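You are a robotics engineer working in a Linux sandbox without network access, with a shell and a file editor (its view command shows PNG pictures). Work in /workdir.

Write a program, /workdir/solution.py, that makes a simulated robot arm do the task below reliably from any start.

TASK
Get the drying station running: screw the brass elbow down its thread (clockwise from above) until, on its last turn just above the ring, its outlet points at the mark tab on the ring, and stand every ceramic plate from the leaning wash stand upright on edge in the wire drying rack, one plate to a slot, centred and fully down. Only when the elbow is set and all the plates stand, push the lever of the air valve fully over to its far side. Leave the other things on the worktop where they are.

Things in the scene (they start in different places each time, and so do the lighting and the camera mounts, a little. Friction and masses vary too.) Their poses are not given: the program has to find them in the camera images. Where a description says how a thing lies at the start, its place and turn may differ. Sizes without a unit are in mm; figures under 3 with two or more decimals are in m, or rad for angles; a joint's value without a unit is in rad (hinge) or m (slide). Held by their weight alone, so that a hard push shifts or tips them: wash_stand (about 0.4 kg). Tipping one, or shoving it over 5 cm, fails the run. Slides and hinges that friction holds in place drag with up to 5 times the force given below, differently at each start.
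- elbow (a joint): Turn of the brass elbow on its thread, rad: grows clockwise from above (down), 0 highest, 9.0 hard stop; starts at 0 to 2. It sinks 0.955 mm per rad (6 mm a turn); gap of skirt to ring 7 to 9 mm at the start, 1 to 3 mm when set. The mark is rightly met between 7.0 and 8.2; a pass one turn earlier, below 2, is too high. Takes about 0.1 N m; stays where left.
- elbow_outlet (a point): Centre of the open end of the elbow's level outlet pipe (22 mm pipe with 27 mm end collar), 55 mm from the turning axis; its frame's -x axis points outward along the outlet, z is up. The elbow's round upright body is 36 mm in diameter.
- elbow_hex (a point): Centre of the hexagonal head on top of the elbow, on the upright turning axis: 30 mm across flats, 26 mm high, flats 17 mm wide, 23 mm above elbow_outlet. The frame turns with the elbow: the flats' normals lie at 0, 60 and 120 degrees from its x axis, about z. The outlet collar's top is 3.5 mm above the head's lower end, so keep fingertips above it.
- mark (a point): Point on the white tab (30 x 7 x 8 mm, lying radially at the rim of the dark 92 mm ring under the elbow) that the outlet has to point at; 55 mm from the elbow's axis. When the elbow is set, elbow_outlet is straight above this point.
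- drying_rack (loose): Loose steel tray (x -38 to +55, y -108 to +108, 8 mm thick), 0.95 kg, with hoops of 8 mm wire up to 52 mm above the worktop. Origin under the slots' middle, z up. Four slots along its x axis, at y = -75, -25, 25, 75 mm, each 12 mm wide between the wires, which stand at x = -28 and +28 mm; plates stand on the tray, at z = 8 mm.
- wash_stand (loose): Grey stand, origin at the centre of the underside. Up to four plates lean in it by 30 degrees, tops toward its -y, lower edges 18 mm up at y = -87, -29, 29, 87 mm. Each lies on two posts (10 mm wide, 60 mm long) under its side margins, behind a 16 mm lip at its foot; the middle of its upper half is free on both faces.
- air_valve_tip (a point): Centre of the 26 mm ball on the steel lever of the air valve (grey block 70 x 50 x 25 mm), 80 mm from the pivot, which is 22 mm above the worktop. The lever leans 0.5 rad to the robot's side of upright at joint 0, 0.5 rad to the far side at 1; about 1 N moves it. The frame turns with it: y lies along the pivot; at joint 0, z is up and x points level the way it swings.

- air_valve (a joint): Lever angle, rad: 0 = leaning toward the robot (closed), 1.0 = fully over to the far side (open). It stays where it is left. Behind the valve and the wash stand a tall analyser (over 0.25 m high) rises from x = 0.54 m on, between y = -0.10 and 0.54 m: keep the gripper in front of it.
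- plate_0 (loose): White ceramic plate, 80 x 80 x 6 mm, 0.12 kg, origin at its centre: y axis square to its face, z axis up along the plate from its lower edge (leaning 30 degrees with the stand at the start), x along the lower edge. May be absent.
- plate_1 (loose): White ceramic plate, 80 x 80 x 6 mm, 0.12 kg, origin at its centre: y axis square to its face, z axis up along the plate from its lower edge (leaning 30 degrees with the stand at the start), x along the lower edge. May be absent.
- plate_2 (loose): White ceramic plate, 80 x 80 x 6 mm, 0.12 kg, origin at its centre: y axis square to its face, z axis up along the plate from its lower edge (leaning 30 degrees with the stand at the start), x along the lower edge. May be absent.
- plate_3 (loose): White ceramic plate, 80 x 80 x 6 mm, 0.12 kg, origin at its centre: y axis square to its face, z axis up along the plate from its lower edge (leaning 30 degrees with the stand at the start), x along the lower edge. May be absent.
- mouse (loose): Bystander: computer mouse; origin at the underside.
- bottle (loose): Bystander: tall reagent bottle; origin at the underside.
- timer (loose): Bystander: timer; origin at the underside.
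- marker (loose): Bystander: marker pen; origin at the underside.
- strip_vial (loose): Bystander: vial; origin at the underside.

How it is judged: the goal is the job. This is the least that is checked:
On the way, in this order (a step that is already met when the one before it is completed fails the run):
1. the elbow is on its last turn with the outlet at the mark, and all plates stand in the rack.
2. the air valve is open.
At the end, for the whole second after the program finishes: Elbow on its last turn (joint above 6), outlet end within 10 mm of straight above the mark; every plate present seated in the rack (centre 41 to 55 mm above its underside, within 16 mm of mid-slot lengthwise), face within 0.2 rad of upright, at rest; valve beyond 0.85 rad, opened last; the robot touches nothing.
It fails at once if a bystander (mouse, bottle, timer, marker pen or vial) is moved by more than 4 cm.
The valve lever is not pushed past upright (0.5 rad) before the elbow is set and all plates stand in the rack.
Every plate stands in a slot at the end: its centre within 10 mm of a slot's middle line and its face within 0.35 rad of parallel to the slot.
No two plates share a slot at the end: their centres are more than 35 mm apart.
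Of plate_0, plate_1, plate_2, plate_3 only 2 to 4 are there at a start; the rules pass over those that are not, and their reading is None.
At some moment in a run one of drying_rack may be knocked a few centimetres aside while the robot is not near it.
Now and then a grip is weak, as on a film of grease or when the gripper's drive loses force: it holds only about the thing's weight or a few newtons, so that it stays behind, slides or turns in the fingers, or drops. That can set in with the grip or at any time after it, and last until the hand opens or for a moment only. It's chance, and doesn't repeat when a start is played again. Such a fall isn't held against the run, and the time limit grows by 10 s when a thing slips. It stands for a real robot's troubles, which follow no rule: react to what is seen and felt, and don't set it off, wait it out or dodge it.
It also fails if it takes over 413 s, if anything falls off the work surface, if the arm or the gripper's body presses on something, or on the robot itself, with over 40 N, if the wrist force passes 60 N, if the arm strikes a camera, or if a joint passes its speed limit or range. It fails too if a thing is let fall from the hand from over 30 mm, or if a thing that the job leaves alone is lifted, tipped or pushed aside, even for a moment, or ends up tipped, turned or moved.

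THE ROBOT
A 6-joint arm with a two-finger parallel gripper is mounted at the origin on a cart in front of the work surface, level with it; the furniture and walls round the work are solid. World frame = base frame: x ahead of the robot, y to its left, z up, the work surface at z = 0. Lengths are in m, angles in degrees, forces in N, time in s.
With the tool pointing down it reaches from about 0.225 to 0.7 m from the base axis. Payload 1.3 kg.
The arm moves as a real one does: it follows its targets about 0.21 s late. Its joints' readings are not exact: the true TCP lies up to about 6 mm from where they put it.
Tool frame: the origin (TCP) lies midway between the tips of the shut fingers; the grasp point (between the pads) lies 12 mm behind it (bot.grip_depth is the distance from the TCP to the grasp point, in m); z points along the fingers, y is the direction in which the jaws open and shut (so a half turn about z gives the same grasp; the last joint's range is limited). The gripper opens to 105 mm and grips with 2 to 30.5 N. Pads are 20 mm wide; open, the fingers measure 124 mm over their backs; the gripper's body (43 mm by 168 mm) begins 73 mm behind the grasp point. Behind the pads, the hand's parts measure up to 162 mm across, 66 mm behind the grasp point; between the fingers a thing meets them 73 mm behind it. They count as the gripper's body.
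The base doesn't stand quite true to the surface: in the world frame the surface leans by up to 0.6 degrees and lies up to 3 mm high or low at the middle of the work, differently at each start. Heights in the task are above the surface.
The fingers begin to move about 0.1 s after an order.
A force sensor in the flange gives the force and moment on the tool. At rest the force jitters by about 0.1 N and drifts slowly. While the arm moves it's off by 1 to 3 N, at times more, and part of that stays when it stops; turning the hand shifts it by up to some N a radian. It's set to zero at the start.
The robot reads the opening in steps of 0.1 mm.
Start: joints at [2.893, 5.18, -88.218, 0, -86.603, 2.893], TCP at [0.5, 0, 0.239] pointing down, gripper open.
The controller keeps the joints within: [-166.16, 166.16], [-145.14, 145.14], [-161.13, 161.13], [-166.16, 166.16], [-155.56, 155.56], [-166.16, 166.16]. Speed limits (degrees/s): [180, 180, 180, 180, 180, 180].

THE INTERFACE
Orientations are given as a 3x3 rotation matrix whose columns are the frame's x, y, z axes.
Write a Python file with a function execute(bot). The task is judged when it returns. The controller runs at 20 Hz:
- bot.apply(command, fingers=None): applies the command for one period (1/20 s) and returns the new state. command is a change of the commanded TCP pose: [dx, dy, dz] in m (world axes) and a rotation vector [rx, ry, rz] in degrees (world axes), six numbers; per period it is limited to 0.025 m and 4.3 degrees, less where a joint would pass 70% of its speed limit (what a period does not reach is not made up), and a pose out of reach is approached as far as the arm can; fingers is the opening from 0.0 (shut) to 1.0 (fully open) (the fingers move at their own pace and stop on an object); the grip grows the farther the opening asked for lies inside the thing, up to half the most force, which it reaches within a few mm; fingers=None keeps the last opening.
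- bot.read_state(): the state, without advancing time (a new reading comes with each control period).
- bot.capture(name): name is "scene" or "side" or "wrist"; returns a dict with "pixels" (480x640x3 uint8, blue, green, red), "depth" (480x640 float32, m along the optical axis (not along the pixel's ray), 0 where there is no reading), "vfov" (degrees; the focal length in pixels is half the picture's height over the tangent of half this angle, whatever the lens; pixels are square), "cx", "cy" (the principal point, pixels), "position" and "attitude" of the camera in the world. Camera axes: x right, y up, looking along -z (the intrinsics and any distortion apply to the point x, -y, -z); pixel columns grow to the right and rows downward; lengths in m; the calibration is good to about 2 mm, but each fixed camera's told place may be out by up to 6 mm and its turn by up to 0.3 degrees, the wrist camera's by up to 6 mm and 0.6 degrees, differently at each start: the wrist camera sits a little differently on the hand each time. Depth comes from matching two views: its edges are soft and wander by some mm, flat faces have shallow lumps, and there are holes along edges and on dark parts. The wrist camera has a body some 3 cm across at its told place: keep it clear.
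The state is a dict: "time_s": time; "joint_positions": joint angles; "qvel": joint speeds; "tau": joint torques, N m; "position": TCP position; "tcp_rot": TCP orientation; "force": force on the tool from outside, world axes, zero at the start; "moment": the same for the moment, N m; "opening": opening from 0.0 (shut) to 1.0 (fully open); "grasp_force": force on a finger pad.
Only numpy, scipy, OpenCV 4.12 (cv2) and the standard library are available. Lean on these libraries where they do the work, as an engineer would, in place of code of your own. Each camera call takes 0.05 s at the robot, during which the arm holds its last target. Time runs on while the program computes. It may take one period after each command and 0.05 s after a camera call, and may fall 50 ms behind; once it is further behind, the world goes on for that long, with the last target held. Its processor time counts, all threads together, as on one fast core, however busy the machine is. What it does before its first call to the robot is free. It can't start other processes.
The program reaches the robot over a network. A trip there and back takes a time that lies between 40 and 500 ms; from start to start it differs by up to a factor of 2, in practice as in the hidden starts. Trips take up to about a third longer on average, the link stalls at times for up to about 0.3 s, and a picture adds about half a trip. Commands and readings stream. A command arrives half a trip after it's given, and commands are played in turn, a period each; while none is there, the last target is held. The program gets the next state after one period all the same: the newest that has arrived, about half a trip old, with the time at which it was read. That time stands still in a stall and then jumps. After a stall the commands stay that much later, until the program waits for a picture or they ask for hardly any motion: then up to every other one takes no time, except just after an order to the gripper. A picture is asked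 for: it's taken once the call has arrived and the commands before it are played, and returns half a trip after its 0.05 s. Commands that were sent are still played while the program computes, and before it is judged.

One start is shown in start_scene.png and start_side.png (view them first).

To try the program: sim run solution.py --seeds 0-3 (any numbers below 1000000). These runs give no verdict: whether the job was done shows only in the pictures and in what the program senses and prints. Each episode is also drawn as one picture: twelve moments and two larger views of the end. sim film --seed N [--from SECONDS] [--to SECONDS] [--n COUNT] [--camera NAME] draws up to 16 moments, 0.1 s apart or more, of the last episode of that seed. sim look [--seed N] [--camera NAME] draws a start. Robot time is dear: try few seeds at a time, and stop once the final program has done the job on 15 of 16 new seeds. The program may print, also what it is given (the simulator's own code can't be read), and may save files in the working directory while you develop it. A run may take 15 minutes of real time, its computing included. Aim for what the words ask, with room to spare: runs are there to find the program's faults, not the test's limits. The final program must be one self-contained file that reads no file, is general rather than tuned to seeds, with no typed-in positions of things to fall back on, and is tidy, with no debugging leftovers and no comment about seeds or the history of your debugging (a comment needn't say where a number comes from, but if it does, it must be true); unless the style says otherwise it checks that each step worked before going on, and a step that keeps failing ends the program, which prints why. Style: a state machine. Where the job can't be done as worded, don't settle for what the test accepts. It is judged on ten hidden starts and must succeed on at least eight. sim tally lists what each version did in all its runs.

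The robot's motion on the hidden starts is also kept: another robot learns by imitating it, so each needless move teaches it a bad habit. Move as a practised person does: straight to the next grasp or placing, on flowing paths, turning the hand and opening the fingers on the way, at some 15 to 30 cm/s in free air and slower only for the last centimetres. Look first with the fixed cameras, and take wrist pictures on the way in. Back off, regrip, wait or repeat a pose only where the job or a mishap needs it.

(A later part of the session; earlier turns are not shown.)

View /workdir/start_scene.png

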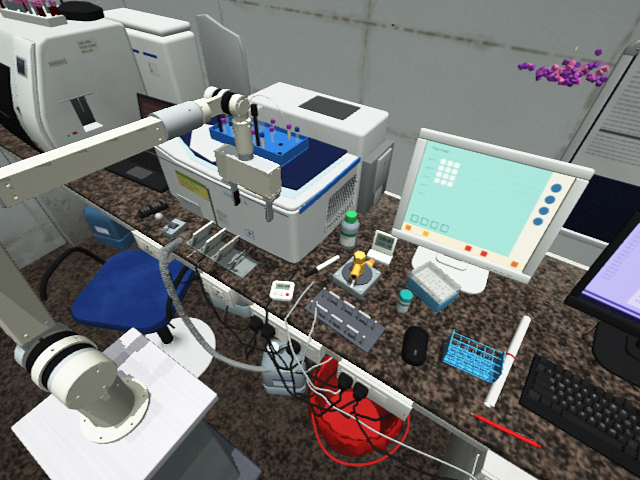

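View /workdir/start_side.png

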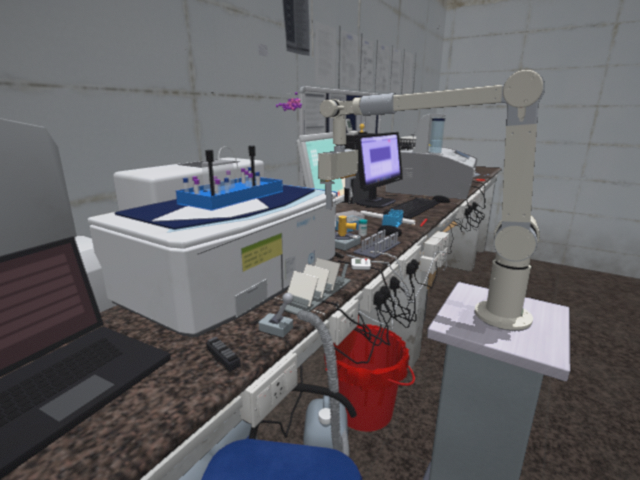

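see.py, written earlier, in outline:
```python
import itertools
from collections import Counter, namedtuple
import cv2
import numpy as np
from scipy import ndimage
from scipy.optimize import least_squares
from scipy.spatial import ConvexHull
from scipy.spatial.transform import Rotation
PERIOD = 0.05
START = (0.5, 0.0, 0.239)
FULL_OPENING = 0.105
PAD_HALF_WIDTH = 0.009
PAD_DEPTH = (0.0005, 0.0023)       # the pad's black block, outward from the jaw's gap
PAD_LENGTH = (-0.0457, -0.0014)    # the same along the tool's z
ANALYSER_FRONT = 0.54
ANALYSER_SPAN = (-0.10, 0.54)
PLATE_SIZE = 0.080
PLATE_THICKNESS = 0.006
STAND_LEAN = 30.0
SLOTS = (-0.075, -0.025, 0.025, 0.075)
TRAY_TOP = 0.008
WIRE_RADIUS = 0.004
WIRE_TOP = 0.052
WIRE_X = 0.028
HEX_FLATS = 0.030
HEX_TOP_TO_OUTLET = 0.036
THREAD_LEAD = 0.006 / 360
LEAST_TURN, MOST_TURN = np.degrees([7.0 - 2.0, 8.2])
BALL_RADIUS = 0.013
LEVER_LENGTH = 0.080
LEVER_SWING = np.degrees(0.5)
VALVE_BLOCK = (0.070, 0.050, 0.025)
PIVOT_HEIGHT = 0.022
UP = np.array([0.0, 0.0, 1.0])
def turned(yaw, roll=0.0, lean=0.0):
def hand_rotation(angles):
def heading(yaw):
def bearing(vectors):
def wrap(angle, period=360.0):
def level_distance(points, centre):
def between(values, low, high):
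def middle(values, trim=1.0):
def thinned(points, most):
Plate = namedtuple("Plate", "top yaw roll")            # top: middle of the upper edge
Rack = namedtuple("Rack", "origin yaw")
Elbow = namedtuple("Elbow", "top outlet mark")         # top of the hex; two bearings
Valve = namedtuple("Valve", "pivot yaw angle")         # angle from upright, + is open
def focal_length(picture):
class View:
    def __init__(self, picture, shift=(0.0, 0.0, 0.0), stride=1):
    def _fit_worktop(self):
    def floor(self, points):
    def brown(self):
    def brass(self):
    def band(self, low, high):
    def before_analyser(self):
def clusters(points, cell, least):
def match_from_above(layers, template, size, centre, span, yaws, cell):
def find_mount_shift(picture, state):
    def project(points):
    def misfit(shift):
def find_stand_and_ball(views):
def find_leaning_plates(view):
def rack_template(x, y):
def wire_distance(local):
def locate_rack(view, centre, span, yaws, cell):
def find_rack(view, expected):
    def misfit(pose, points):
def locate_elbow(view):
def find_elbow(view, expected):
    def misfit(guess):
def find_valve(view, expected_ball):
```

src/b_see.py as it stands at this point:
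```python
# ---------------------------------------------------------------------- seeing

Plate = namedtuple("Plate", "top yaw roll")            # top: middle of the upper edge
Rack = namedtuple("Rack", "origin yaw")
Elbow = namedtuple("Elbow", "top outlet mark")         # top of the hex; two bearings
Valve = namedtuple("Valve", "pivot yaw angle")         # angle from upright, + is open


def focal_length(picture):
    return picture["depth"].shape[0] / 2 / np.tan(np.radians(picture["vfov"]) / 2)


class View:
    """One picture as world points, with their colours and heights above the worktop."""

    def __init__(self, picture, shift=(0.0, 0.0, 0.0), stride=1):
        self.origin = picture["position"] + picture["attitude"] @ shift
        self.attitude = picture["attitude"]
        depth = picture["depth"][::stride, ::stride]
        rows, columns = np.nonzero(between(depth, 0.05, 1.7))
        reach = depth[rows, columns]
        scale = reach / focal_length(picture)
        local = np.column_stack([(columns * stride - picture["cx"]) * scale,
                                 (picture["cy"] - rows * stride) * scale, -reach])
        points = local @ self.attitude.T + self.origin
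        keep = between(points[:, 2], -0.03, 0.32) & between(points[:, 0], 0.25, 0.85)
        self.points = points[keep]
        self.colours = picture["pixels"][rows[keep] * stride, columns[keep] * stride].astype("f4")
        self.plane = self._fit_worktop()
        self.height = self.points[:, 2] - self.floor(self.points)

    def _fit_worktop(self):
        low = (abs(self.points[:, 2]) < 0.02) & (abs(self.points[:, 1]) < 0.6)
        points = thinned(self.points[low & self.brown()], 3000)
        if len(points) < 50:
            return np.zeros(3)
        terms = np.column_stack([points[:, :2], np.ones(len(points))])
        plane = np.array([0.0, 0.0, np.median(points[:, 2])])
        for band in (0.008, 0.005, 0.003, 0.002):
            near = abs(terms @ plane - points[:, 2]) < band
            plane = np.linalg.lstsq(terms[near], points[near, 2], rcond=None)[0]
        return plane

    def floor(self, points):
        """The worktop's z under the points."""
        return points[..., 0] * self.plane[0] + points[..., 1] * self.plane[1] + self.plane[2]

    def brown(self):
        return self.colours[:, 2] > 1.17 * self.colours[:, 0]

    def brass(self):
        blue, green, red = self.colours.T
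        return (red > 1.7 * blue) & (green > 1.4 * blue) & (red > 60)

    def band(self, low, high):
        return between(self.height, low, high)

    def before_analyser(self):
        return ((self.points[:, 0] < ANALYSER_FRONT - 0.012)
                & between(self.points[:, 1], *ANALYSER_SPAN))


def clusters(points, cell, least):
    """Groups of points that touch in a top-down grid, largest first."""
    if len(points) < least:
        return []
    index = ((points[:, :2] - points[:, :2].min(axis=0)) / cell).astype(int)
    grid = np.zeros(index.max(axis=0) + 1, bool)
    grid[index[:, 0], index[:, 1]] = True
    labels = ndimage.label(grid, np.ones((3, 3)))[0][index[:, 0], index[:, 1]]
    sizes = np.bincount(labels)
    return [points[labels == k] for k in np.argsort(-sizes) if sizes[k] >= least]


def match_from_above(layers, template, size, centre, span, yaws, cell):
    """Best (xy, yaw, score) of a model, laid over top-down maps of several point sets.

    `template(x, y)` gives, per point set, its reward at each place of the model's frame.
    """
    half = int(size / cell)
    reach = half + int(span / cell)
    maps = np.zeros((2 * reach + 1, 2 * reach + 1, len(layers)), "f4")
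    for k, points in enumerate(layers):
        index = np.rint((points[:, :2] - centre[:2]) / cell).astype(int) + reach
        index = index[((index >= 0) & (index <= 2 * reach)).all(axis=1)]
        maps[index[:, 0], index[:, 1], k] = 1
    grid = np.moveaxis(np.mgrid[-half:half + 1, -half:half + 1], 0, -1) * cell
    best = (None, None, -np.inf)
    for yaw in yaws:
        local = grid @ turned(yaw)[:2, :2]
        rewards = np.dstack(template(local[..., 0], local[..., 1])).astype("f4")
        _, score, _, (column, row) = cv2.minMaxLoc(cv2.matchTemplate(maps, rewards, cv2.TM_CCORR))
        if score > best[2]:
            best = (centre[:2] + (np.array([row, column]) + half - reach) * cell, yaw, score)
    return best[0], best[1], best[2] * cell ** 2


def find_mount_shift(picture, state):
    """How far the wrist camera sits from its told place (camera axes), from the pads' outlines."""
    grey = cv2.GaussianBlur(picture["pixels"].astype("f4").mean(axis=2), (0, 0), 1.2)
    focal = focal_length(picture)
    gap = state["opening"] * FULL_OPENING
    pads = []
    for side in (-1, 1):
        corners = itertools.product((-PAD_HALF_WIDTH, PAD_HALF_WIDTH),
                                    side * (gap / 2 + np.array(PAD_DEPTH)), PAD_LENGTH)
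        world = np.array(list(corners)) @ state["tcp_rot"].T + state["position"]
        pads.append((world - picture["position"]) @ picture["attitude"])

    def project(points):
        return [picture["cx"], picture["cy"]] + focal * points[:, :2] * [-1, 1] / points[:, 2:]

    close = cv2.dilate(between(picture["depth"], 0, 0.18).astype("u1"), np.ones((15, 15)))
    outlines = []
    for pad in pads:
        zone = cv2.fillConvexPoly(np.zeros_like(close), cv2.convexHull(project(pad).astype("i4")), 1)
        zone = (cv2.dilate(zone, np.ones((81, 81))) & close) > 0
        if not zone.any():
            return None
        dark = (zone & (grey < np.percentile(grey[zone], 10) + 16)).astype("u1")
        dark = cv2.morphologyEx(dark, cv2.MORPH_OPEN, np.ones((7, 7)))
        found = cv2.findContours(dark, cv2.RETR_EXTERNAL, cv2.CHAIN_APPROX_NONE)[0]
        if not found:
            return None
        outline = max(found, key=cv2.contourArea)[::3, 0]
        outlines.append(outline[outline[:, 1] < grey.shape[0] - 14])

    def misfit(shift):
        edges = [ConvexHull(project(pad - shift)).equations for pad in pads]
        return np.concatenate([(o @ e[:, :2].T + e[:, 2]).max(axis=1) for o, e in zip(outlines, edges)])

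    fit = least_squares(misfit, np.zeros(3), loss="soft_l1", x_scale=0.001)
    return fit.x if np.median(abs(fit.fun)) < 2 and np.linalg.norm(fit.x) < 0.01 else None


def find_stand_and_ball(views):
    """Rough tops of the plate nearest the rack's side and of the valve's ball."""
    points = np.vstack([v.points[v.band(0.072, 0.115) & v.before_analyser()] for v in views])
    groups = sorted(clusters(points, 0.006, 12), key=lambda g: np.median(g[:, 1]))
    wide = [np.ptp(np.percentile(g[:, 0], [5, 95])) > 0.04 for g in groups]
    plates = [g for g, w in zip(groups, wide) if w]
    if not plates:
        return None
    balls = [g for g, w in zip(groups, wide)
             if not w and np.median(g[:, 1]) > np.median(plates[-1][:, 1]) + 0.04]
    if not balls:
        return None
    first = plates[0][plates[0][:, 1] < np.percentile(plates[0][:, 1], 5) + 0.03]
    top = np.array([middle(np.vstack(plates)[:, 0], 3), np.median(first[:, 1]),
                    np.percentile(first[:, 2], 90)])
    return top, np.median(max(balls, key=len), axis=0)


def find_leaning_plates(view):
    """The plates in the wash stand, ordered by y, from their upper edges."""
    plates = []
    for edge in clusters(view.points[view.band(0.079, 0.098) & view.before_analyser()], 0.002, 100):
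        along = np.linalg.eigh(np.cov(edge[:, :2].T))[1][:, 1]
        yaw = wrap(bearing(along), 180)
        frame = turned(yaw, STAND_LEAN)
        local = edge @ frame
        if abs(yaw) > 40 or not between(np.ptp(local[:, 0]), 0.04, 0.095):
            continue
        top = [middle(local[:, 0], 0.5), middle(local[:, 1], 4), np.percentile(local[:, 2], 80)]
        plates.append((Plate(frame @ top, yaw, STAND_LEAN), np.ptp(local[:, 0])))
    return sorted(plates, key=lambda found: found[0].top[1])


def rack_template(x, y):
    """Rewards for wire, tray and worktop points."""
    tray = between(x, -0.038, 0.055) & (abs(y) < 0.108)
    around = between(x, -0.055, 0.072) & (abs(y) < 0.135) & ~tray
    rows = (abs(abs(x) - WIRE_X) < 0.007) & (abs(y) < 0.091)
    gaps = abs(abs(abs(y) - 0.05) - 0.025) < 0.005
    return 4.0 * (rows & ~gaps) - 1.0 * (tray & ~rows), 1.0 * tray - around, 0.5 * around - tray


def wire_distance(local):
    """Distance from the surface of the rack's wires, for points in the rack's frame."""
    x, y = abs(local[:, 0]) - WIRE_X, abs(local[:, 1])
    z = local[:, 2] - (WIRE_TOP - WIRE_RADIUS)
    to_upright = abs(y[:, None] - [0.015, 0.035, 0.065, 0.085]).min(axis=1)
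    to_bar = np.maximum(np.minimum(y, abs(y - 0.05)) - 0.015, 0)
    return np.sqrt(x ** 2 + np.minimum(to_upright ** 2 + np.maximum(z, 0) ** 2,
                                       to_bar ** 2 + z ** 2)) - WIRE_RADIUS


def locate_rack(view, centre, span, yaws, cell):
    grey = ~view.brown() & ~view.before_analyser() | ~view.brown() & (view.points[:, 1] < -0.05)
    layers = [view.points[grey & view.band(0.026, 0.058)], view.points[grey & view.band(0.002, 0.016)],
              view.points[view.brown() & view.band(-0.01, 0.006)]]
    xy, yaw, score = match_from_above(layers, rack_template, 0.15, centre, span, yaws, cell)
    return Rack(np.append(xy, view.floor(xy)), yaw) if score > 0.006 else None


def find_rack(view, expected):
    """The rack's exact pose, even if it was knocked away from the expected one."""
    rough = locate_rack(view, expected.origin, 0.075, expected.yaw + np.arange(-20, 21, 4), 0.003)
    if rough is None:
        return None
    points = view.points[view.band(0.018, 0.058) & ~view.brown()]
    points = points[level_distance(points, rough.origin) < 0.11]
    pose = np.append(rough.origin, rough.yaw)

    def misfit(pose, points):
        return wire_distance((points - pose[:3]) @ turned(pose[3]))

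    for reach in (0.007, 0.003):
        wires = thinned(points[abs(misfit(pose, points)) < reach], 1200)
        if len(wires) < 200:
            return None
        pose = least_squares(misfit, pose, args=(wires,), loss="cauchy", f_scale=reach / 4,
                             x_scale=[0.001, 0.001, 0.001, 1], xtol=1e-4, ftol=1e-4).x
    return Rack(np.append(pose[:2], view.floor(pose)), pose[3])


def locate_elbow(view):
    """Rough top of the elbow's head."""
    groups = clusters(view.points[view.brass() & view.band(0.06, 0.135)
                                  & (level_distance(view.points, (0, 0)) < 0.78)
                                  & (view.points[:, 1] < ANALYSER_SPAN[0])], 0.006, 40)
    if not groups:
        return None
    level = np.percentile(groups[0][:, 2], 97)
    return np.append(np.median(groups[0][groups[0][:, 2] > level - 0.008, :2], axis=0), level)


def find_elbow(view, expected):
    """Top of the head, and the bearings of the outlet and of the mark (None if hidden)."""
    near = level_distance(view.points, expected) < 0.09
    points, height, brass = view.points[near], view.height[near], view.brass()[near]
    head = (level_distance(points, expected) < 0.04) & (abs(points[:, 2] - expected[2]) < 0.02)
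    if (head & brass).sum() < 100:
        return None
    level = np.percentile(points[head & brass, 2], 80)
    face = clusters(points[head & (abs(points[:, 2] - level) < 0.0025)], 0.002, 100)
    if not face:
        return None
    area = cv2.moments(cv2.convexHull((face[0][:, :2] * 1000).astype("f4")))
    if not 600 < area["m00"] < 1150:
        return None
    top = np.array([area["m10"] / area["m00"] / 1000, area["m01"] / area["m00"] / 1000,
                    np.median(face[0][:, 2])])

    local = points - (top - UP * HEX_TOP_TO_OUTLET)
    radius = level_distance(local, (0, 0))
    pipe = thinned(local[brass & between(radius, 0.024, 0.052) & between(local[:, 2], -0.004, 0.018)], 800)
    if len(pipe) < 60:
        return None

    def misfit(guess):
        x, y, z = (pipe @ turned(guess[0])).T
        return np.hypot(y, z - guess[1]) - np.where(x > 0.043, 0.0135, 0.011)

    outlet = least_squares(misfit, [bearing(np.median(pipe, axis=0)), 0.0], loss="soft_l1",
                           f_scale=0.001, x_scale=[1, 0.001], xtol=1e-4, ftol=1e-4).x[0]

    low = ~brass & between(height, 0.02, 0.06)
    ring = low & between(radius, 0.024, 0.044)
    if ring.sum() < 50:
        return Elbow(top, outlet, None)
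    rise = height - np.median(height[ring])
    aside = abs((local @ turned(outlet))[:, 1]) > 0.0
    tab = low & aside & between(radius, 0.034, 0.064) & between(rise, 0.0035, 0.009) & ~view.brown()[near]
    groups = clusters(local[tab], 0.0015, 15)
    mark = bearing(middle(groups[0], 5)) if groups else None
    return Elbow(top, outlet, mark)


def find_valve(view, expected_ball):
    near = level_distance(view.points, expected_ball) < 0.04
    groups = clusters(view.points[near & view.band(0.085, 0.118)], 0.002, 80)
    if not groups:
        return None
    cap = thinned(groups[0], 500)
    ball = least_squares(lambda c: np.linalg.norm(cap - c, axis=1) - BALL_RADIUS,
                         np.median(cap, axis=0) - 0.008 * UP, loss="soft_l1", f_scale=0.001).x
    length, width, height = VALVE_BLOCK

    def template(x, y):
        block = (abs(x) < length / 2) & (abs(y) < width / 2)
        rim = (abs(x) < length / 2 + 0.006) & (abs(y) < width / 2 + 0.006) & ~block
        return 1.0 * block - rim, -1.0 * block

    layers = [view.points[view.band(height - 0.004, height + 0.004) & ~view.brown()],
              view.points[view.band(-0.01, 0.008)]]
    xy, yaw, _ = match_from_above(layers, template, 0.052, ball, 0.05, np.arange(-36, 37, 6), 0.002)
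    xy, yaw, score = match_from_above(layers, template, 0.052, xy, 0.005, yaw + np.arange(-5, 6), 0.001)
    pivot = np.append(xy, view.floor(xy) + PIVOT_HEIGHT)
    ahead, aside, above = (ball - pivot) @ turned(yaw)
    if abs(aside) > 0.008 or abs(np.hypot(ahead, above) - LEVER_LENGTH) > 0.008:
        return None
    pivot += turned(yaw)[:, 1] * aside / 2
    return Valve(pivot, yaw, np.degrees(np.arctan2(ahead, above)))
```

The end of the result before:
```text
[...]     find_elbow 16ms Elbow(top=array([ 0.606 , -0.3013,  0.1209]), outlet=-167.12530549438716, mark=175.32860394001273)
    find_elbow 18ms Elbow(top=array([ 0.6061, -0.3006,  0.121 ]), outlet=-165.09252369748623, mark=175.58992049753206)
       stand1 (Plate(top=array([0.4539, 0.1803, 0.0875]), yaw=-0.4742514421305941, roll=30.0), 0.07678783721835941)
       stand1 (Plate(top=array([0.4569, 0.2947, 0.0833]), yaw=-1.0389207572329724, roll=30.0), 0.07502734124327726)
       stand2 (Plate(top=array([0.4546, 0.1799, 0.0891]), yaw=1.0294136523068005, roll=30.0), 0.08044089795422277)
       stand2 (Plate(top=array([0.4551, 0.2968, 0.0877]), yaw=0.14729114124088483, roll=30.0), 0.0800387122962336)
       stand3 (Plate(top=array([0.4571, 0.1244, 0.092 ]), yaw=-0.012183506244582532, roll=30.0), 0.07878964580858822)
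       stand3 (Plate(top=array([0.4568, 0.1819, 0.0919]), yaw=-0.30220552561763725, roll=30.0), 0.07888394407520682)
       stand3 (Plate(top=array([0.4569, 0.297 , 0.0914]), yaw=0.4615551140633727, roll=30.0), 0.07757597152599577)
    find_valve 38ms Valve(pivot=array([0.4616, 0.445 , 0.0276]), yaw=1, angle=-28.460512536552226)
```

```bash
cd /workdir; python3 - <<'E'
s=open('src/b_see.py').read()
s=s.replace('''        self.points = points[keep]
''','''        self.points = points[keep]
        self.shape, self.pixels = depth.shape, (rows[keep], columns[keep])
''')
s=s.replace('''    def before_analyser(self):''','''    def solid(self, chosen, width):
        """The chosen points without the thin fringes that soft depth edges leave."""
        image = np.zeros(self.shape, "u1")
        image[self.pixels] = chosen
        image = cv2.morphologyEx(cv2.medianBlur(image, 3), cv2.MORPH_OPEN, np.ones((width, width)))
        return chosen & (image[self.pixels] > 0)

    def before_analyser(self):''')
open('src/b_see.py','w').write(s)
E
cat src/a_head.py src/b_see.py > see.py; cat > t2.py <<'E'
from see import *
import pickle,glob
rows=[]
for f in sorted(glob.glob('data/p1*')):
    log,p=pickle.load(open(f,'rb'));sh=find_mount_shift(p['start'],p['start']['state']);e=find_elbow(View(p['elbow'],sh),locate_elbow(View(p['scene']))).top
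    row=[]
    for k in ('rack','shut','elbow','elbow90'):
        v=View(p[k],sh);r=level_distance(v.points,e);ring=np.median(v.height[between(r,.024,.044)&v.band(.02,.06)&~v.brass()])
        im=np.zeros((480,640),'u1');im[v.pixels]=np.clip((v.height-ring+.008)/.02*255,0,255);im=cv2.applyColorMap(im,cv2.COLORMAP_TURBO)
        m=v.solid(between(v.height-ring,.003,.009)&between(r,.028,.07)&~v.brass(),5)
        print(k,'ring',ring.round(4),'hex-ring',(e[2]-v.floor(e)-ring).round(4),[(len(g),bearing(middle(g-e,5)).round(1),np.percentile(level_distance(g,e),[1,99]).round(4),(np.median(g[:,2])-v.floor(e)-ring).round(4)) for g in clusters(v.points[m],.0015,10)])
        c=np.array([v.pixels[0][r<.06].mean(),v.pixels[1][r<.06].mean()]).astype(int);c=np.clip(c,[150,150],[330,490])
        row.append(im[c[0]-150:c[0]+150,c[1]-150:c[1]+150])
    rows.append(np.hstack(row))
cv2.imwrite('a.png',np.vstack(rows))
E
python3 t2.py; tail -3 look.log
```

View /workdir/a.png

```text
rack ring 0.0391 hex-ring 0.0797 []
shut ring 0.039 hex-ring 0.0783 []
elbow ring 0.039 hex-ring 0.0783 []
elbow90 ring 0.039 hex-ring 0.0782 []
rack ring 0.039 hex-ring 0.0795 []
shut ring 0.039 hex-ring 0.0788 []
elbow ring 0.0389 hex-ring 0.078 []
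elbow90 ring 0.0389 hex-ring 0.0781 []
rack ring 0.0389 hex-ring 0.0794 []
shut ring 0.039 hex-ring 0.0781 []
elbow ring 0.0388 hex-ring 0.0778 []
elbow90 ring 0.0389 hex-ring 0.0776 []
picture: /workdir/pics/look_5.png
picture: /workdir/pics/look_6.png
picture: /workdir/pics/look_7.png
```

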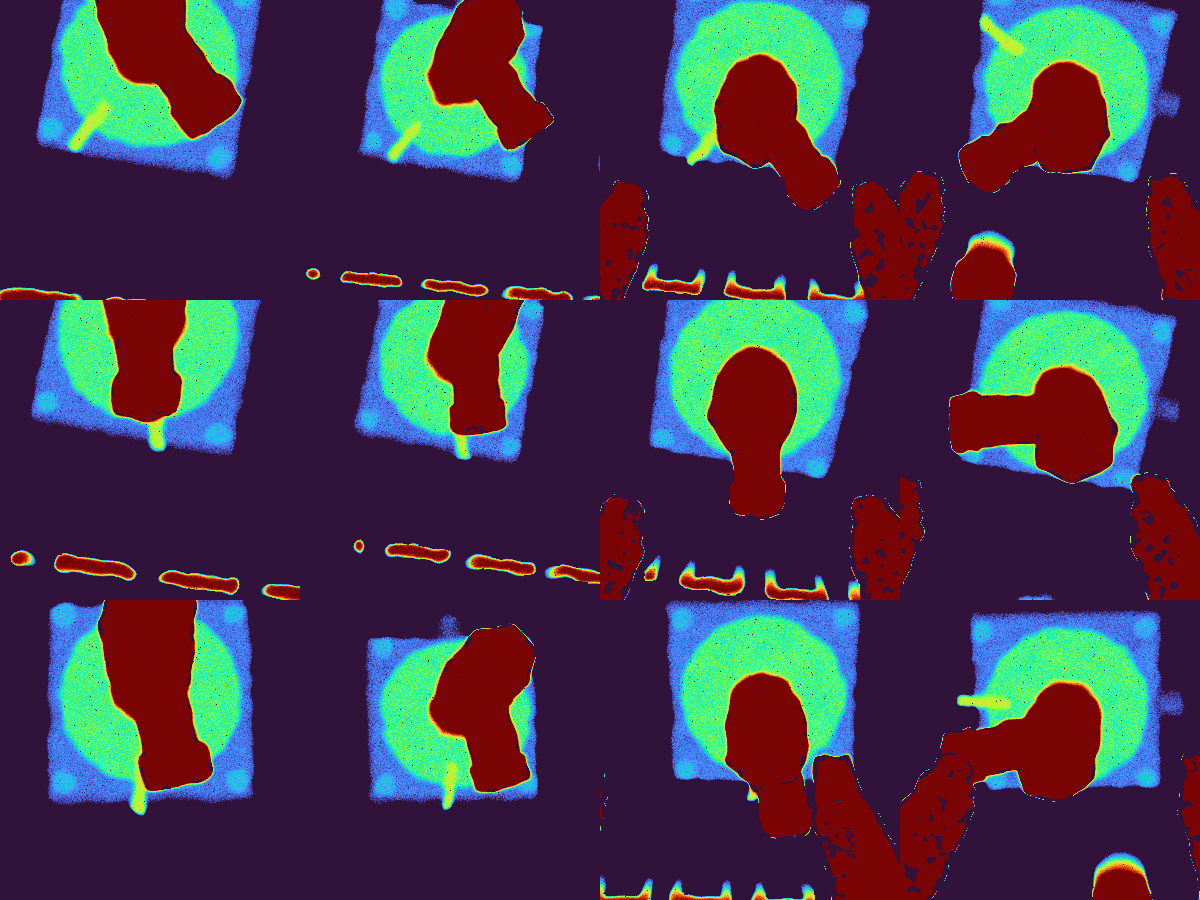

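```bash
cd /workdir; python3 - <<'E'
s=open('src/b_see.py').read()
a=s.index("    near = level_distance(view.points, expected) < 0.09");b=s.index("    head = (level")
s=s[:a]+"    points, brass = view.points, view.brass()\n"+s[b:]
a=s.index("    low = ~brass & between(height");b=s.index("def find_valve")
s=s[:a]+'''    ring = ~brass & view.band(0.02, 0.06) & between(radius, 0.024, 0.044)
    if ring.sum() < 50:
        return Elbow(top, outlet, None)
    level = np.median(view.height[ring])
    tab = ~brass & view.band(level + 0.0016, level + 0.0048) & between(radius, 0.034, 0.068)
    groups = clusters(local[view.solid(tab, 5)], 0.0015, 60)
    return Elbow(top, outlet, bearing(middle(groups[0], 5)) if groups else None)


'''+s[b:]
s=s.replace("    grey = ~view.brown() & ~view.before_analyser() | ~view.brown() & (view.points[:, 1] < -0.05)\n","    grey = ~view.brown()\n")
open('src/b_see.py','w').write(s)
E
cat > src/c_arm.py <<'E'
# ---------------------------------------------------------------------- moving

FAST, BRISK, SLOW, CREEP = 0.26, 0.16, 0.08, 0.025     # m/s
TURN_RATE = 78.0                                       # degrees/s
BLEND = np.hanning(9)[1:-1] / np.hanning(9).sum()

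# angles: (yaw, roll, lean); gap: the opening to take on the way there, None to keep it.
Waypoint = namedtuple("Waypoint", "position angles speed gap", defaults=(FAST, None))


class Arm:
    """Streams paths to the robot and keeps track of the commanded pose."""

    def __init__(self, bot):
        self.bot = bot
        self.state = bot.read_state()
        self.position = np.array(START)
        self.angles = np.zeros(3)
        self.mount_shift = np.zeros(3)

    @property
    def gap(self):
        return self.state["opening"] * FULL_OPENING

    @property
    def rotation(self):
        return hand_rotation(self.angles)

    def step(self, position, angles, gap=None):
        turn = Rotation.from_matrix(hand_rotation(angles) @ self.rotation.T).as_rotvec(degrees=True)
        fingers = None if gap is None else gap / FULL_OPENING
        self.state = self.bot.apply(np.concatenate([position - self.position, turn]), fingers)
        self.position, self.angles = np.array(position), np.array(angles)

    def follow(self, *waypoints, stop_if=None):
        """Runs through the waypoints with rounded corners; False if `stop_if` cut it short."""
        poses = np.array([[*self.position, *self.angles]] + [[*w.position, *w.angles] for w in waypoints])
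        legs = np.diff(poses, axis=0)
        durations = np.maximum(np.linalg.norm(legs[:, :3], axis=1) / [w.speed for w in waypoints],
                               np.linalg.norm(legs[:, 3:], axis=1) / TURN_RATE)
        knots = np.append(0, np.cumsum(durations + 1e-6))
        times = np.arange(2 - len(BLEND), np.ceil(knots[-1] / PERIOD) + len(BLEND)) * PERIOD
        path = np.column_stack([np.convolve(np.interp(times, knots, column), BLEND, "valid")
                                for column in poses.T])
        delay = len(BLEND) // 2 * PERIOD
        for k, pose in enumerate(path):
            leg = np.clip(np.searchsorted(knots, k * PERIOD - delay) - 1, 0, len(waypoints) - 1)
            self.step(pose[:3], pose[3:], waypoints[leg].gap)
            if stop_if and stop_if():
                return False
        return True

    def hold(self, seconds, gap=None, until=None):
        """Keeps the pose for a while; True as soon as `until` holds."""
        for _ in range(round(seconds / PERIOD)):
            self.step(self.position, self.angles, gap)
            if until and until():
                return True
        return False

    def arrived(self):
        return np.linalg.norm(self.state["position"] - self.position) < 0.0015

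    def pushed(self, limit):
        """A test for the force having changed by more than `limit` from what it is now."""
        before = self.state["force"].copy()
        return lambda: np.linalg.norm(self.state["force"] - before) > limit

    def grip(self, width):
        """Shuts the fingers; True if they hold something of that width."""
        self.hold(1.6, 0.0, until=lambda: self.state["grasp_force"] > 8 and self.gap < width + 0.002
                  or self.gap < width / 2)
        return abs(self.gap - width) < 0.002

    def release(self, gap):
        self.hold(0.25, gap)

    def look(self, stride=1):
        picture = self.bot.capture("wrist")
        self.state = self.bot.read_state()
        return View(picture, self.mount_shift, stride)


E
cat > src/d_job.py <<'E'
# ---------------------------------------------------------------------- the job

LEAN = 28.0                                  # keeps the wrist camera off the analyser
PLATE_GRIP = np.array([0.008, 0.0, -0.032])  # TCP from the middle of a plate's upper edge
PLATE_GAP = 0.028
HEX_GRIP_DEPTH = 0.015
HEX_GAP = 0.050
WRIST_RANGE = 158.0
ARM_OFFSET = 0.0252                          # the hand's sideways offset from the base axis
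VALVE_LEAN = 15.0
FINGER_HALF_WIDTH = 0.010
MOST_TRIES = 4


class Failure(Exception):
    pass


class Job:
    """The state machine: each state is a method that returns the next one."""

    def __init__(self, bot):
        self.bot = bot
        self.arm = Arm(bot)
        self.setbacks = Counter()
        self.racked = []

    def run(self):
        state = self.survey
        while state:
            print(f"{self.arm.state['time_s']:6.1f} s  {state.__name__}")
            state = state()

    def retry(self, state, reason):
        print("          setback:", reason)
        self.setbacks[reason] += 1
        if self.setbacks[reason] >= MOST_TRIES:
            raise Failure(reason)
        return state

    def over_obstacles(self, start, end, hang):
        """Waypoints that lift the hand, and `hang` below it, over things on the way."""
        way = end.position - start.position
        length = max(np.hypot(*way[:2]), 1e-6)
        along, across, _ = ((self.obstacles - start.position) @ turned(bearing(way))).T
        level = self.obstacles[:, 2] + hang + 0.02
        blocking = ((abs(across) < 0.06) & between(along, 0, length)
                    & (level > start.position[2] + way[2] * along / length))
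        if blocking.sum() < 10:
            return []
        shares = np.clip((np.percentile(along[blocking], [2, 98]) + [-0.05, 0.05]) / length, 0, 1)
        return [Waypoint(np.append((start.position + share * way)[:2], np.percentile(level[blocking], 98)),
                         np.add(start.angles, share * np.subtract(end.angles, start.angles)), FAST, end.gap)
                for share in shares]

    # ----- survey

    def survey(self):
        scene, side = View(self.bot.capture("scene")), View(self.bot.capture("side"))
        shift = find_mount_shift(self.bot.capture("wrist"), self.bot.read_state())
        found = find_stand_and_ball([scene, side])
        self.elbow_top = locate_elbow(scene)
        self.rack = locate_rack(scene, np.array([0.5, -0.3]), 0.25, np.arange(-30, 31, 5), 0.004)
        for name, result in (("finger pads", shift), ("plates and valve", found),
                             ("elbow", self.elbow_top), ("rack", self.rack)):
            if result is None:
                return self.retry(self.survey, f"cannot see the {name}")
        self.arm.mount_shift = shift
        self.waiting = [Plate(found[0], 0.0, STAND_LEAN)]
        self.ball = found[1]
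        self.obstacles = scene.points[scene.band(0.06, 0.2) & (scene.points[:, 1] < ANALYSER_SPAN[0] - 0.03)]
        self.route = []
        return self.approach_plate

    # ----- plates

    @staticmethod
    def at_plate(plate, offset, speed, gap=None):
        return Waypoint(plate.top + turned(plate.yaw, plate.roll) @ offset,
                        (plate.yaw, plate.roll, LEAN), speed, gap)

    def at_slot(self, offset, speed, gap=None):
        """The hand with the held plate's lower edge `offset` from its seat."""
        seat = np.array([0, SLOTS[self.slot], TRAY_TOP + PLATE_SIZE]) + PLATE_GRIP
        return Waypoint(self.rack.origin + turned(self.rack.yaw) @ (seat + offset),
                        (self.rack.yaw, 0.0, LEAN), speed, gap)

    def travel(self, goal, hang=0.0, stop_if=None):
        """Follows the way out left by the last state, then goes on to `goal`."""
        route, self.route = self.route, []
        start = route[-1] if route else Waypoint(self.arm.position, self.arm.angles)
        return self.arm.follow(*route, *self.over_obstacles(start, goal, hang), goal, stop_if=stop_if)

    def approach_plate(self):
        self.travel(self.at_plate(self.waiting[0], [-0.024, 0, 0.05], FAST, 0.044))
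        found = find_leaning_plates(self.arm.look())
        print(found)
        if not found:
            return self.retry(self.approach_plate, "cannot see a plate in the wash stand")
        self.waiting = [plate for plate, _ in found]
        if found[0][1] < PLATE_SIZE - 0.006:
            return self.retry(self.approach_plate, "the plate is partly hidden")
        return self.pick_plate

    def pick_plate(self):
        plate = self.waiting[0]
        reached = self.arm.follow(self.at_plate(plate, [-0.006, 0, 0.018], BRISK, PLATE_GAP),
                                  self.at_plate(plate, PLATE_GRIP, SLOW), stop_if=self.arm.pushed(10))
        self.arm.hold(0.1)
        if not (reached and self.arm.grip(PLATE_THICKNESS)):
            self.arm.release(PLATE_GAP)
            return self.retry(self.approach_plate, "missed the plate")
        self.route = [self.at_plate(plate, PLATE_GRIP + [0, 0.001, 0.02], SLOW * 1.3),
                      self.at_plate(plate, PLATE_GRIP + [0, 0.002, 0.092], FAST)]
        free = [k for k in range(len(SLOTS)) if k not in self.racked]
        self.slot = free[-min(len(self.waiting), len(free))]
        return self.carry_plate

    def carry_plate(self):
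        ahead = np.clip(SLOTS[self.slot] + 0.025, -0.025, 0.06) - SLOTS[self.slot]
        self.travel(self.at_slot([-0.02, ahead, 0.098], FAST), hang=PLATE_SIZE + PLATE_GRIP[2])
        view = self.arm.look(2)
        rack = find_rack(view, self.rack)
        print(rack, self.arm.gap)
        if rack is None:
            return self.retry(self.carry_plate, "cannot see the rack")
        self.rack = rack
        return self.seat_plate

    def seat_plate(self):
        seated = self.arm.follow(self.at_slot([0, 0, 0.08], BRISK), self.at_slot([0, 0, 0.006], SLOW),
                                 self.at_slot([0, 0, -0.001], CREEP), stop_if=self.arm.pushed(10))
        self.arm.hold(0.6)
        print(seated, self.arm.state["force"], self.arm.state["position"] - self.arm.position)
        self.arm.release(PLATE_GAP)
        self.racked.append(self.slot)
        self.waiting.pop(0)
        self.route = [self.at_slot([-0.012, 0, 0.04], BRISK), self.at_slot([-0.02, 0, 0.07], FAST)]
        return self.approach_plate if self.waiting else self.check_rack

    def check_rack(self):
        self.travel(self.at_slot([-0.03, 0, 0.10], FAST, HEX_GAP))
        view = self.arm.look(2)
        print(find_rack(view, self.rack))
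        return self.inspect_elbow

    # ----- elbow

    def inspect_elbow(self):
        self.travel(Waypoint(self.elbow_top + [-0.08, 0, 0.045], (0.0, 0.0, LEAN), FAST, HEX_GAP))
        elbow = find_elbow(self.arm.look(), self.elbow_top)
        print(elbow)
        if elbow is None or elbow.mark is None:
            return self.retry(self.inspect_elbow, "cannot see the elbow and its mark")
        self.elbow = elbow
        usual = (LEAST_TURN + MOST_TURN) / 2
        self.to_turn = usual + wrap(elbow.outlet - elbow.mark - usual)
        return self.approach_hex

    def wrist_yaws(self):
        """The least and greatest yaw of the upright hand over the elbow."""
        top = self.elbow.top
        base = bearing(top) + np.degrees(np.arcsin(ARM_OFFSET / np.hypot(*top[:2])))
        return base - WRIST_RANGE, base + WRIST_RANGE

    def stroke_yaw(self):
        """The nearest yaw that fits the flats and leaves the fewest strokes."""
        low, high = self.wrist_yaws()
        yaws = np.arange(low + (self.elbow.outlet + 30 - low) % 60, high, 60)
        room = yaws - low if self.to_turn > 0 else high - yaws
        strokes = np.ceil(np.maximum(abs(self.to_turn) - room, 0) / ((high - low) // 60 * 60))
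        return yaws[np.argmin(1000 * strokes + abs(yaws - self.arm.angles[0]))]

    def at_hex(self, yaw, rise, speed, gap=None):
        return Waypoint(self.elbow.top + UP * rise, (yaw, 0.0, 0.0), speed, gap)

    def measure_elbow(self):
        elbow = find_elbow(self.arm.look(), self.elbow.top)
        print(elbow)
        if elbow is None:
            return False
        self.to_turn += wrap(elbow.outlet - self.elbow.mark - self.to_turn)
        self.elbow = elbow._replace(mark=self.elbow.mark)
        return True

    def approach_hex(self):
        self.arm.follow(self.at_hex(self.stroke_yaw(), 0.035, BRISK, HEX_GAP + 0.015))
        if not self.measure_elbow():
            return self.retry(self.approach_hex, "cannot see the elbow's head")
        return self.grip_hex

    def grip_hex(self):
        yaw = self.stroke_yaw()
        path = [self.at_hex(yaw, -HEX_GRIP_DEPTH, SLOW, HEX_GAP)]
        if self.arm.position[2] > self.elbow.top[2]:
            path.insert(0, self.at_hex(yaw, 0.01, BRISK, HEX_GAP))
        self.arm.follow(*path)
        self.arm.hold(0.1)
        if not self.arm.grip(HEX_FLATS):
            self.arm.release(HEX_GAP)
            return self.retry(self.check_elbow, "missed the elbow's flats")
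        return self.turn_elbow

    def turn_elbow(self):
        start = self.arm.angles[0]
        end = np.clip(start - self.to_turn, *self.wrist_yaws())
        self.arm.follow(self.at_hex(end, -HEX_GRIP_DEPTH - THREAD_LEAD * (start - end), SLOW))
        self.arm.hold(0.25)
        self.arm.release(HEX_GAP)
        done = start - self.arm.angles[0]
        self.to_turn -= done
        self.elbow = Elbow(self.elbow.top - UP * THREAD_LEAD * done, self.elbow.outlet - done, self.elbow.mark)
        return self.grip_hex if abs(self.to_turn) > 1 else self.check_elbow

    def check_elbow(self):
        self.arm.follow(self.at_hex(self.arm.angles[0], 0.04, BRISK, HEX_GAP + 0.015))
        if not self.measure_elbow():
            return self.retry(self.check_elbow, "cannot see the elbow's head")
        print(self.to_turn)
        if abs(self.to_turn) > 4:
            return self.retry(self.grip_hex, "the outlet is off the mark")
        front = np.array([ANALYSER_FRONT - 0.125, ANALYSER_SPAN[0] - 0.05, self.arm.position[2]])
        self.route = [Waypoint(front, (self.arm.angles[0] * 0.55, 0.0, 0.0), FAST, 0.0)]
        return self.approach_valve

    # ----- valve

    def approach_valve(self):
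        self.travel(Waypoint(self.ball + [-0.04, 0, 0.055], (0.0, 0.0, VALVE_LEAN), FAST, 0.0))
        self.valve = find_valve(self.arm.look(2), self.ball)
        print(self.valve)
        if self.valve is None:
            return self.retry(self.approach_valve, "cannot see the valve")
        return self.push_lever

    def ball_at(self, angle):
        return self.valve.pivot + turned(self.valve.yaw, 0, -angle) @ UP * LEVER_LENGTH

    def at_lever(self, angle, back, rise, speed):
        """The shut fingers' front `back` short of the ball at that lever angle."""
        angles = (self.valve.yaw, 0.0, VALVE_LEAN)
        offset = [-BALL_RADIUS - FINGER_HALF_WIDTH - back, 0, rise - 0.006]
        return Waypoint(self.ball_at(angle) + turned(*angles) @ offset, angles, speed)

    def push_lever(self):
        start = self.valve.angle
        arc = [self.at_lever(a, 0, 0, SLOW) for a in np.linspace(start, LEVER_SWING - 5, 6)]
        self.arm.follow(self.at_lever(start, 0.012, 0.02, BRISK), self.at_lever(start, 0.008, 0, SLOW), *arc,
                        self.at_lever(LEVER_SWING + 1, 0, 0, CREEP), stop_if=self.arm.pushed(12))
        self.arm.hold(0.2)
        return self.check_valve

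    def check_valve(self):
        self.arm.follow(self.at_lever(LEVER_SWING, 0.012, 0.004, BRISK), self.at_lever(LEVER_SWING, 0.035, 0.05, BRISK))
        valve = find_valve(self.arm.look(2), self.ball_at(LEVER_SWING))
        print(valve)
        return None


def execute(bot):
    try:
        Job(bot).run()
        print("done: plates racked, elbow set, valve open")
    except Failure as reason:
        print("stopped:", reason)
E
cat > src/z_rec.py <<'E'


_execute = execute
def execute(bot):
    import pickle, builtins, traceback
    np.set_printoptions(precision=4, suppress=True, linewidth=200, legacy='1.25')
    log, pics, txt = [], [], []
    class B:
        grip_depth = bot.grip_depth
        def read_state(s): return bot.read_state()
        def apply(s, c, f=None):
            st = bot.apply(c, f); log.append((np.array(c), f, st)); return st
        def capture(s, n):
            p = bot.capture(n); pics.append((n, len(log), p, bot.read_state())); return p
    def pr(*a):
        builtins.print(*a); txt.append((len(log), ' '.join(map(str, a))))
    globals()['print'] = pr
    try: _execute(B())
    except Exception: builtins.print(traceback.format_exc())
    finally:
        key = int(abs(pics[0][2]['position'][0]) * 1e6)
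        builtins.print('key', key)
        pickle.dump((log, pics, txt), open('data/r_%d.pkl' % key, 'wb'))
E
cat > mk.sh <<'E'
cat src/a_head.py src/b_see.py src/c_arm.py src/d_job.py > solution.py; cat solution.py src/z_rec.py > dev.py
E
sh mk.sh; sim run dev.py --seeds 0-1; ls pics | wc -l
```

```text
seed 0: ran (45.33 s, 0.38 s of it while the program computed)
  peaks (forces smoothed over 0.04 s; joint_speed as a share of its limit): {'wrist_N': 8.5, 'joint_speed': 0.46}
  printed:
       0.0 s  survey
       0.0 s  approach_plate
    [(Plate(top=array([0.4734, 0.0257, 0.0914]), yaw=3.9098235367079326, roll=30.0), 0.08009006745005248), (Plate(top=array([0.4812, 0.084 , 0.0911]), yaw=6.08555710011899, roll=30.0), 0.05969067746802054), (Plate(top=array([0.4647, 0.1411, 0.0911]), yaw=4.3049414780109885, roll=30.0), 0.08021775198219117), (Plate(top=array([0.4597, 0.1994, 0.0913]), yaw=4.203621332197088, roll=30.0), 0.07944669870275739)]
       2.5 s  pick_plate
       4.4 s  carry_plate
    Rack(origin=array([ 0.4837, -0.3009,  0.0035]), yaw=-7.296732584562493) 0.005988577955454026
       6.8 s  seat_plate
    True [-0.4179  0.8871  8.4245] [ 0.0018 -0.0015  0.0037]
       9.6 s  approach_plate
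    [(Plate(top=array([0.4693, 0.0819, 0.0912]), yaw=4.461745214200846, roll=30.0), 0.08045471779388502), (Plate(top=array([0.465 , 0.1396, 0.0911]), yaw=4.373725377507014, roll=30.0), 0.08114817417773901), (Plate(top=array([0.4596, 0.1981, 0.0912]), yaw=3.492207271756712, roll=30.0), 0.08079179529644759)]
      12.4 s  pick_plate
      14.3 s  carry_plate
    Rack(origin=array([ 0.484 , -0.3012,  0.0035]), yaw=-7.346337152033902) 0.0004277555682467161
      16.9 s  seat_plate
    True [ 1.34   -0.1114  0.8707] [ 0.0001 -0.     -0.0003]
      19.6 s  approach_plate
    [(Plate(top=array([0.4723, 0.0815, 0.0922]), yaw=2.6992238914686766, roll=30.0), 0.08389787953649497), (Plate(top=array([0.4669, 0.1383, 0.0919]), yaw=4.758504617824457, roll=30.0), 0.08076938116592586), (Plate(top=array([0.4618, 0.1959, 0.0917]), yaw=4.774361327014105, roll=30.0), 0.08149967671466363)]
      22.5 s  pick_plate
      24.4 s  carry_plate
    Rack(origin=array([ 0.4846, -0.3018,  0.0038]), yaw=-7.261233644715454) 0.005881639063392347
      26.9 s  seat_plate
    True [0.0641 0.0061 3.3573] [ 0.0007 -0.0004  0.0014]
      29.5 s  approach_plate
    [(Plate(top=array([0.4667, 0.1374, 0.0919]), yaw=4.441524808620727, roll=30.0), 0.08074043352697041), (Plate(top=array([0.4625, 0.195 , 0.0918]), yaw=5.180314380102686, roll=30.0), 0.08066310368482649)]
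      32.3 s  pick_plate
      34.1 s  carry_plate
    Rack(origin=array([ 0.4841, -0.3059,  0.0039]), yaw=-6.953144312975567) 0.005881639063392347
      36.7 s  seat_plate
    True [0.1749 4.7425 6.3943] [ 0.0012 -0.      0.0014]
      39.2 s  approach_plate
    [(Plate(top=array([0.4632, 0.1923, 0.0925]), yaw=4.683437878751846, roll=30.0), 0.08065186122833495)]
      41.9 s  pick_plate
    Traceback (most recent call last):
      File "/workdir/dev.py", line 754, in execute
        try: _execute(B())
             ~~~~~~~~^^^^^
      File "/workdir/dev.py", line 733, in execute
        Job(bot).run()
        ~~~~~~~~~~~~^^
      File "/workdir/dev.py", line 503, in run
        state = state()
      File "/workdir/dev.py", line 587, in pick_plate
        self.slot = free[-min(len(self.waiting), len(free))]
                    ~~~~^^^^^^^^^^^^^^^^^^^^^^^^^^^^^^^^^^^^
    IndexError: list index out of range
    
    key 35532
seed 1: ran (54.46 s, 0.5 s of it while the program computed)
  peaks (forces smoothed over 0.04 s; joint_speed as a share of its limit): {'wrist_N': 11.28, 'joint_speed': 0.45}
  printed:
       0.0 s  survey
       0.0 s  approach_plate
    [(Plate(top=array([0.4557, 0.123 , 0.0896]), yaw=-0.12101260793838264, roll=30.0), 0.08016549808036044), (Plate(top=array([0.4684, 0.1807, 0.0889]), yaw=1.6379336477432673, roll=30.0), 0.057160638222640614), (Plate(top=array([0.4549, 0.2971, 0.0879]), yaw=-0.11852928261089346, roll=30.0), 0.07837692889382203)]
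       2.3 s  pick_plate
       4.0 s  carry_plate
    Rack(origin=array([ 0.4519, -0.2639,  0.0041]), yaw=-0.8300620903473465) 0.005881639063392347
       6.5 s  seat_plate
    True [-3.7417  1.2926  7.1754] [ 0.0009 -0.0006  0.0012]
       9.1 s  approach_plate
    [(Plate(top=array([0.4555, 0.1771, 0.0894]), yaw=-0.07058604223027487, roll=30.0), 0.08023749098219174), (Plate(top=array([0.4551, 0.2934, 0.0885]), yaw=0.6981451927199771, roll=30.0), 0.07872532724134501)]
      11.9 s  pick_plate
      13.6 s  carry_plate
    Rack(origin=array([ 0.4521, -0.2638,  0.0045]), yaw=-0.8796408869624907) 0.005881639063392347
      16.1 s  seat_plate
    True [-2.9077  0.1861  3.9219] [ 0.0005 -0.0003  0.0005]
      18.8 s  approach_plate
    [(Plate(top=array([0.4568, 0.2882, 0.0904]), yaw=0.3545082296191424, roll=30.0), 0.07973680372844044)]
      21.8 s  pick_plate
      23.5 s  carry_plate
    Rack(origin=array([ 0.4524, -0.2679,  0.0046]), yaw=-0.6267715142969718) 0.005881639063392347
      26.4 s  seat_plate
    True [-3.1627  3.9573  4.7106] [0.0007 0.     0.0007]
      29.0 s  check_rack
    Rack(origin=array([ 0.453 , -0.2664,  0.0046]), yaw=-0.8287130645072175)
      30.2 s  inspect_elbow
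    Elbow(top=array([ 0.6044, -0.2998,  0.1193]), outlet=-166.35092405641353, mark=175.54988253658144)
      31.4 s  approach_hex
    Elbow(top=array([ 0.6059, -0.3012,  0.1205]), outlet=-167.41026951348053, mark=None)
      32.7 s  grip_hex
      34.1 s  turn_elbow
      37.0 s  grip_hex
      41.0 s  turn_elbow
      44.5 s  check_elbow
    Elbow(top=array([ 0.6055, -0.3008,  0.1143]), outlet=177.61005646610622, mark=174.62155849712556)
    2.0601739295247796
      45.5 s  approach_valve
    Valve(pivot=array([0.4627, 0.446 , 0.0277]), yaw=3, angle=-28.47933658057788)
      49.5 s  push_lever
      51.9 s  check_valve
    Valve(pivot=array([0.4614, 0.4443, 0.0272]), yaw=2, angle=29.27385646971487)
    done: plates racked, elbow set, valve open
    key 58106
seed 0 drawn, picture: /workdir/pics/film_21_0.png
seed 1 drawn, picture: /workdir/pics/film_21_1.png
2 run
41
```

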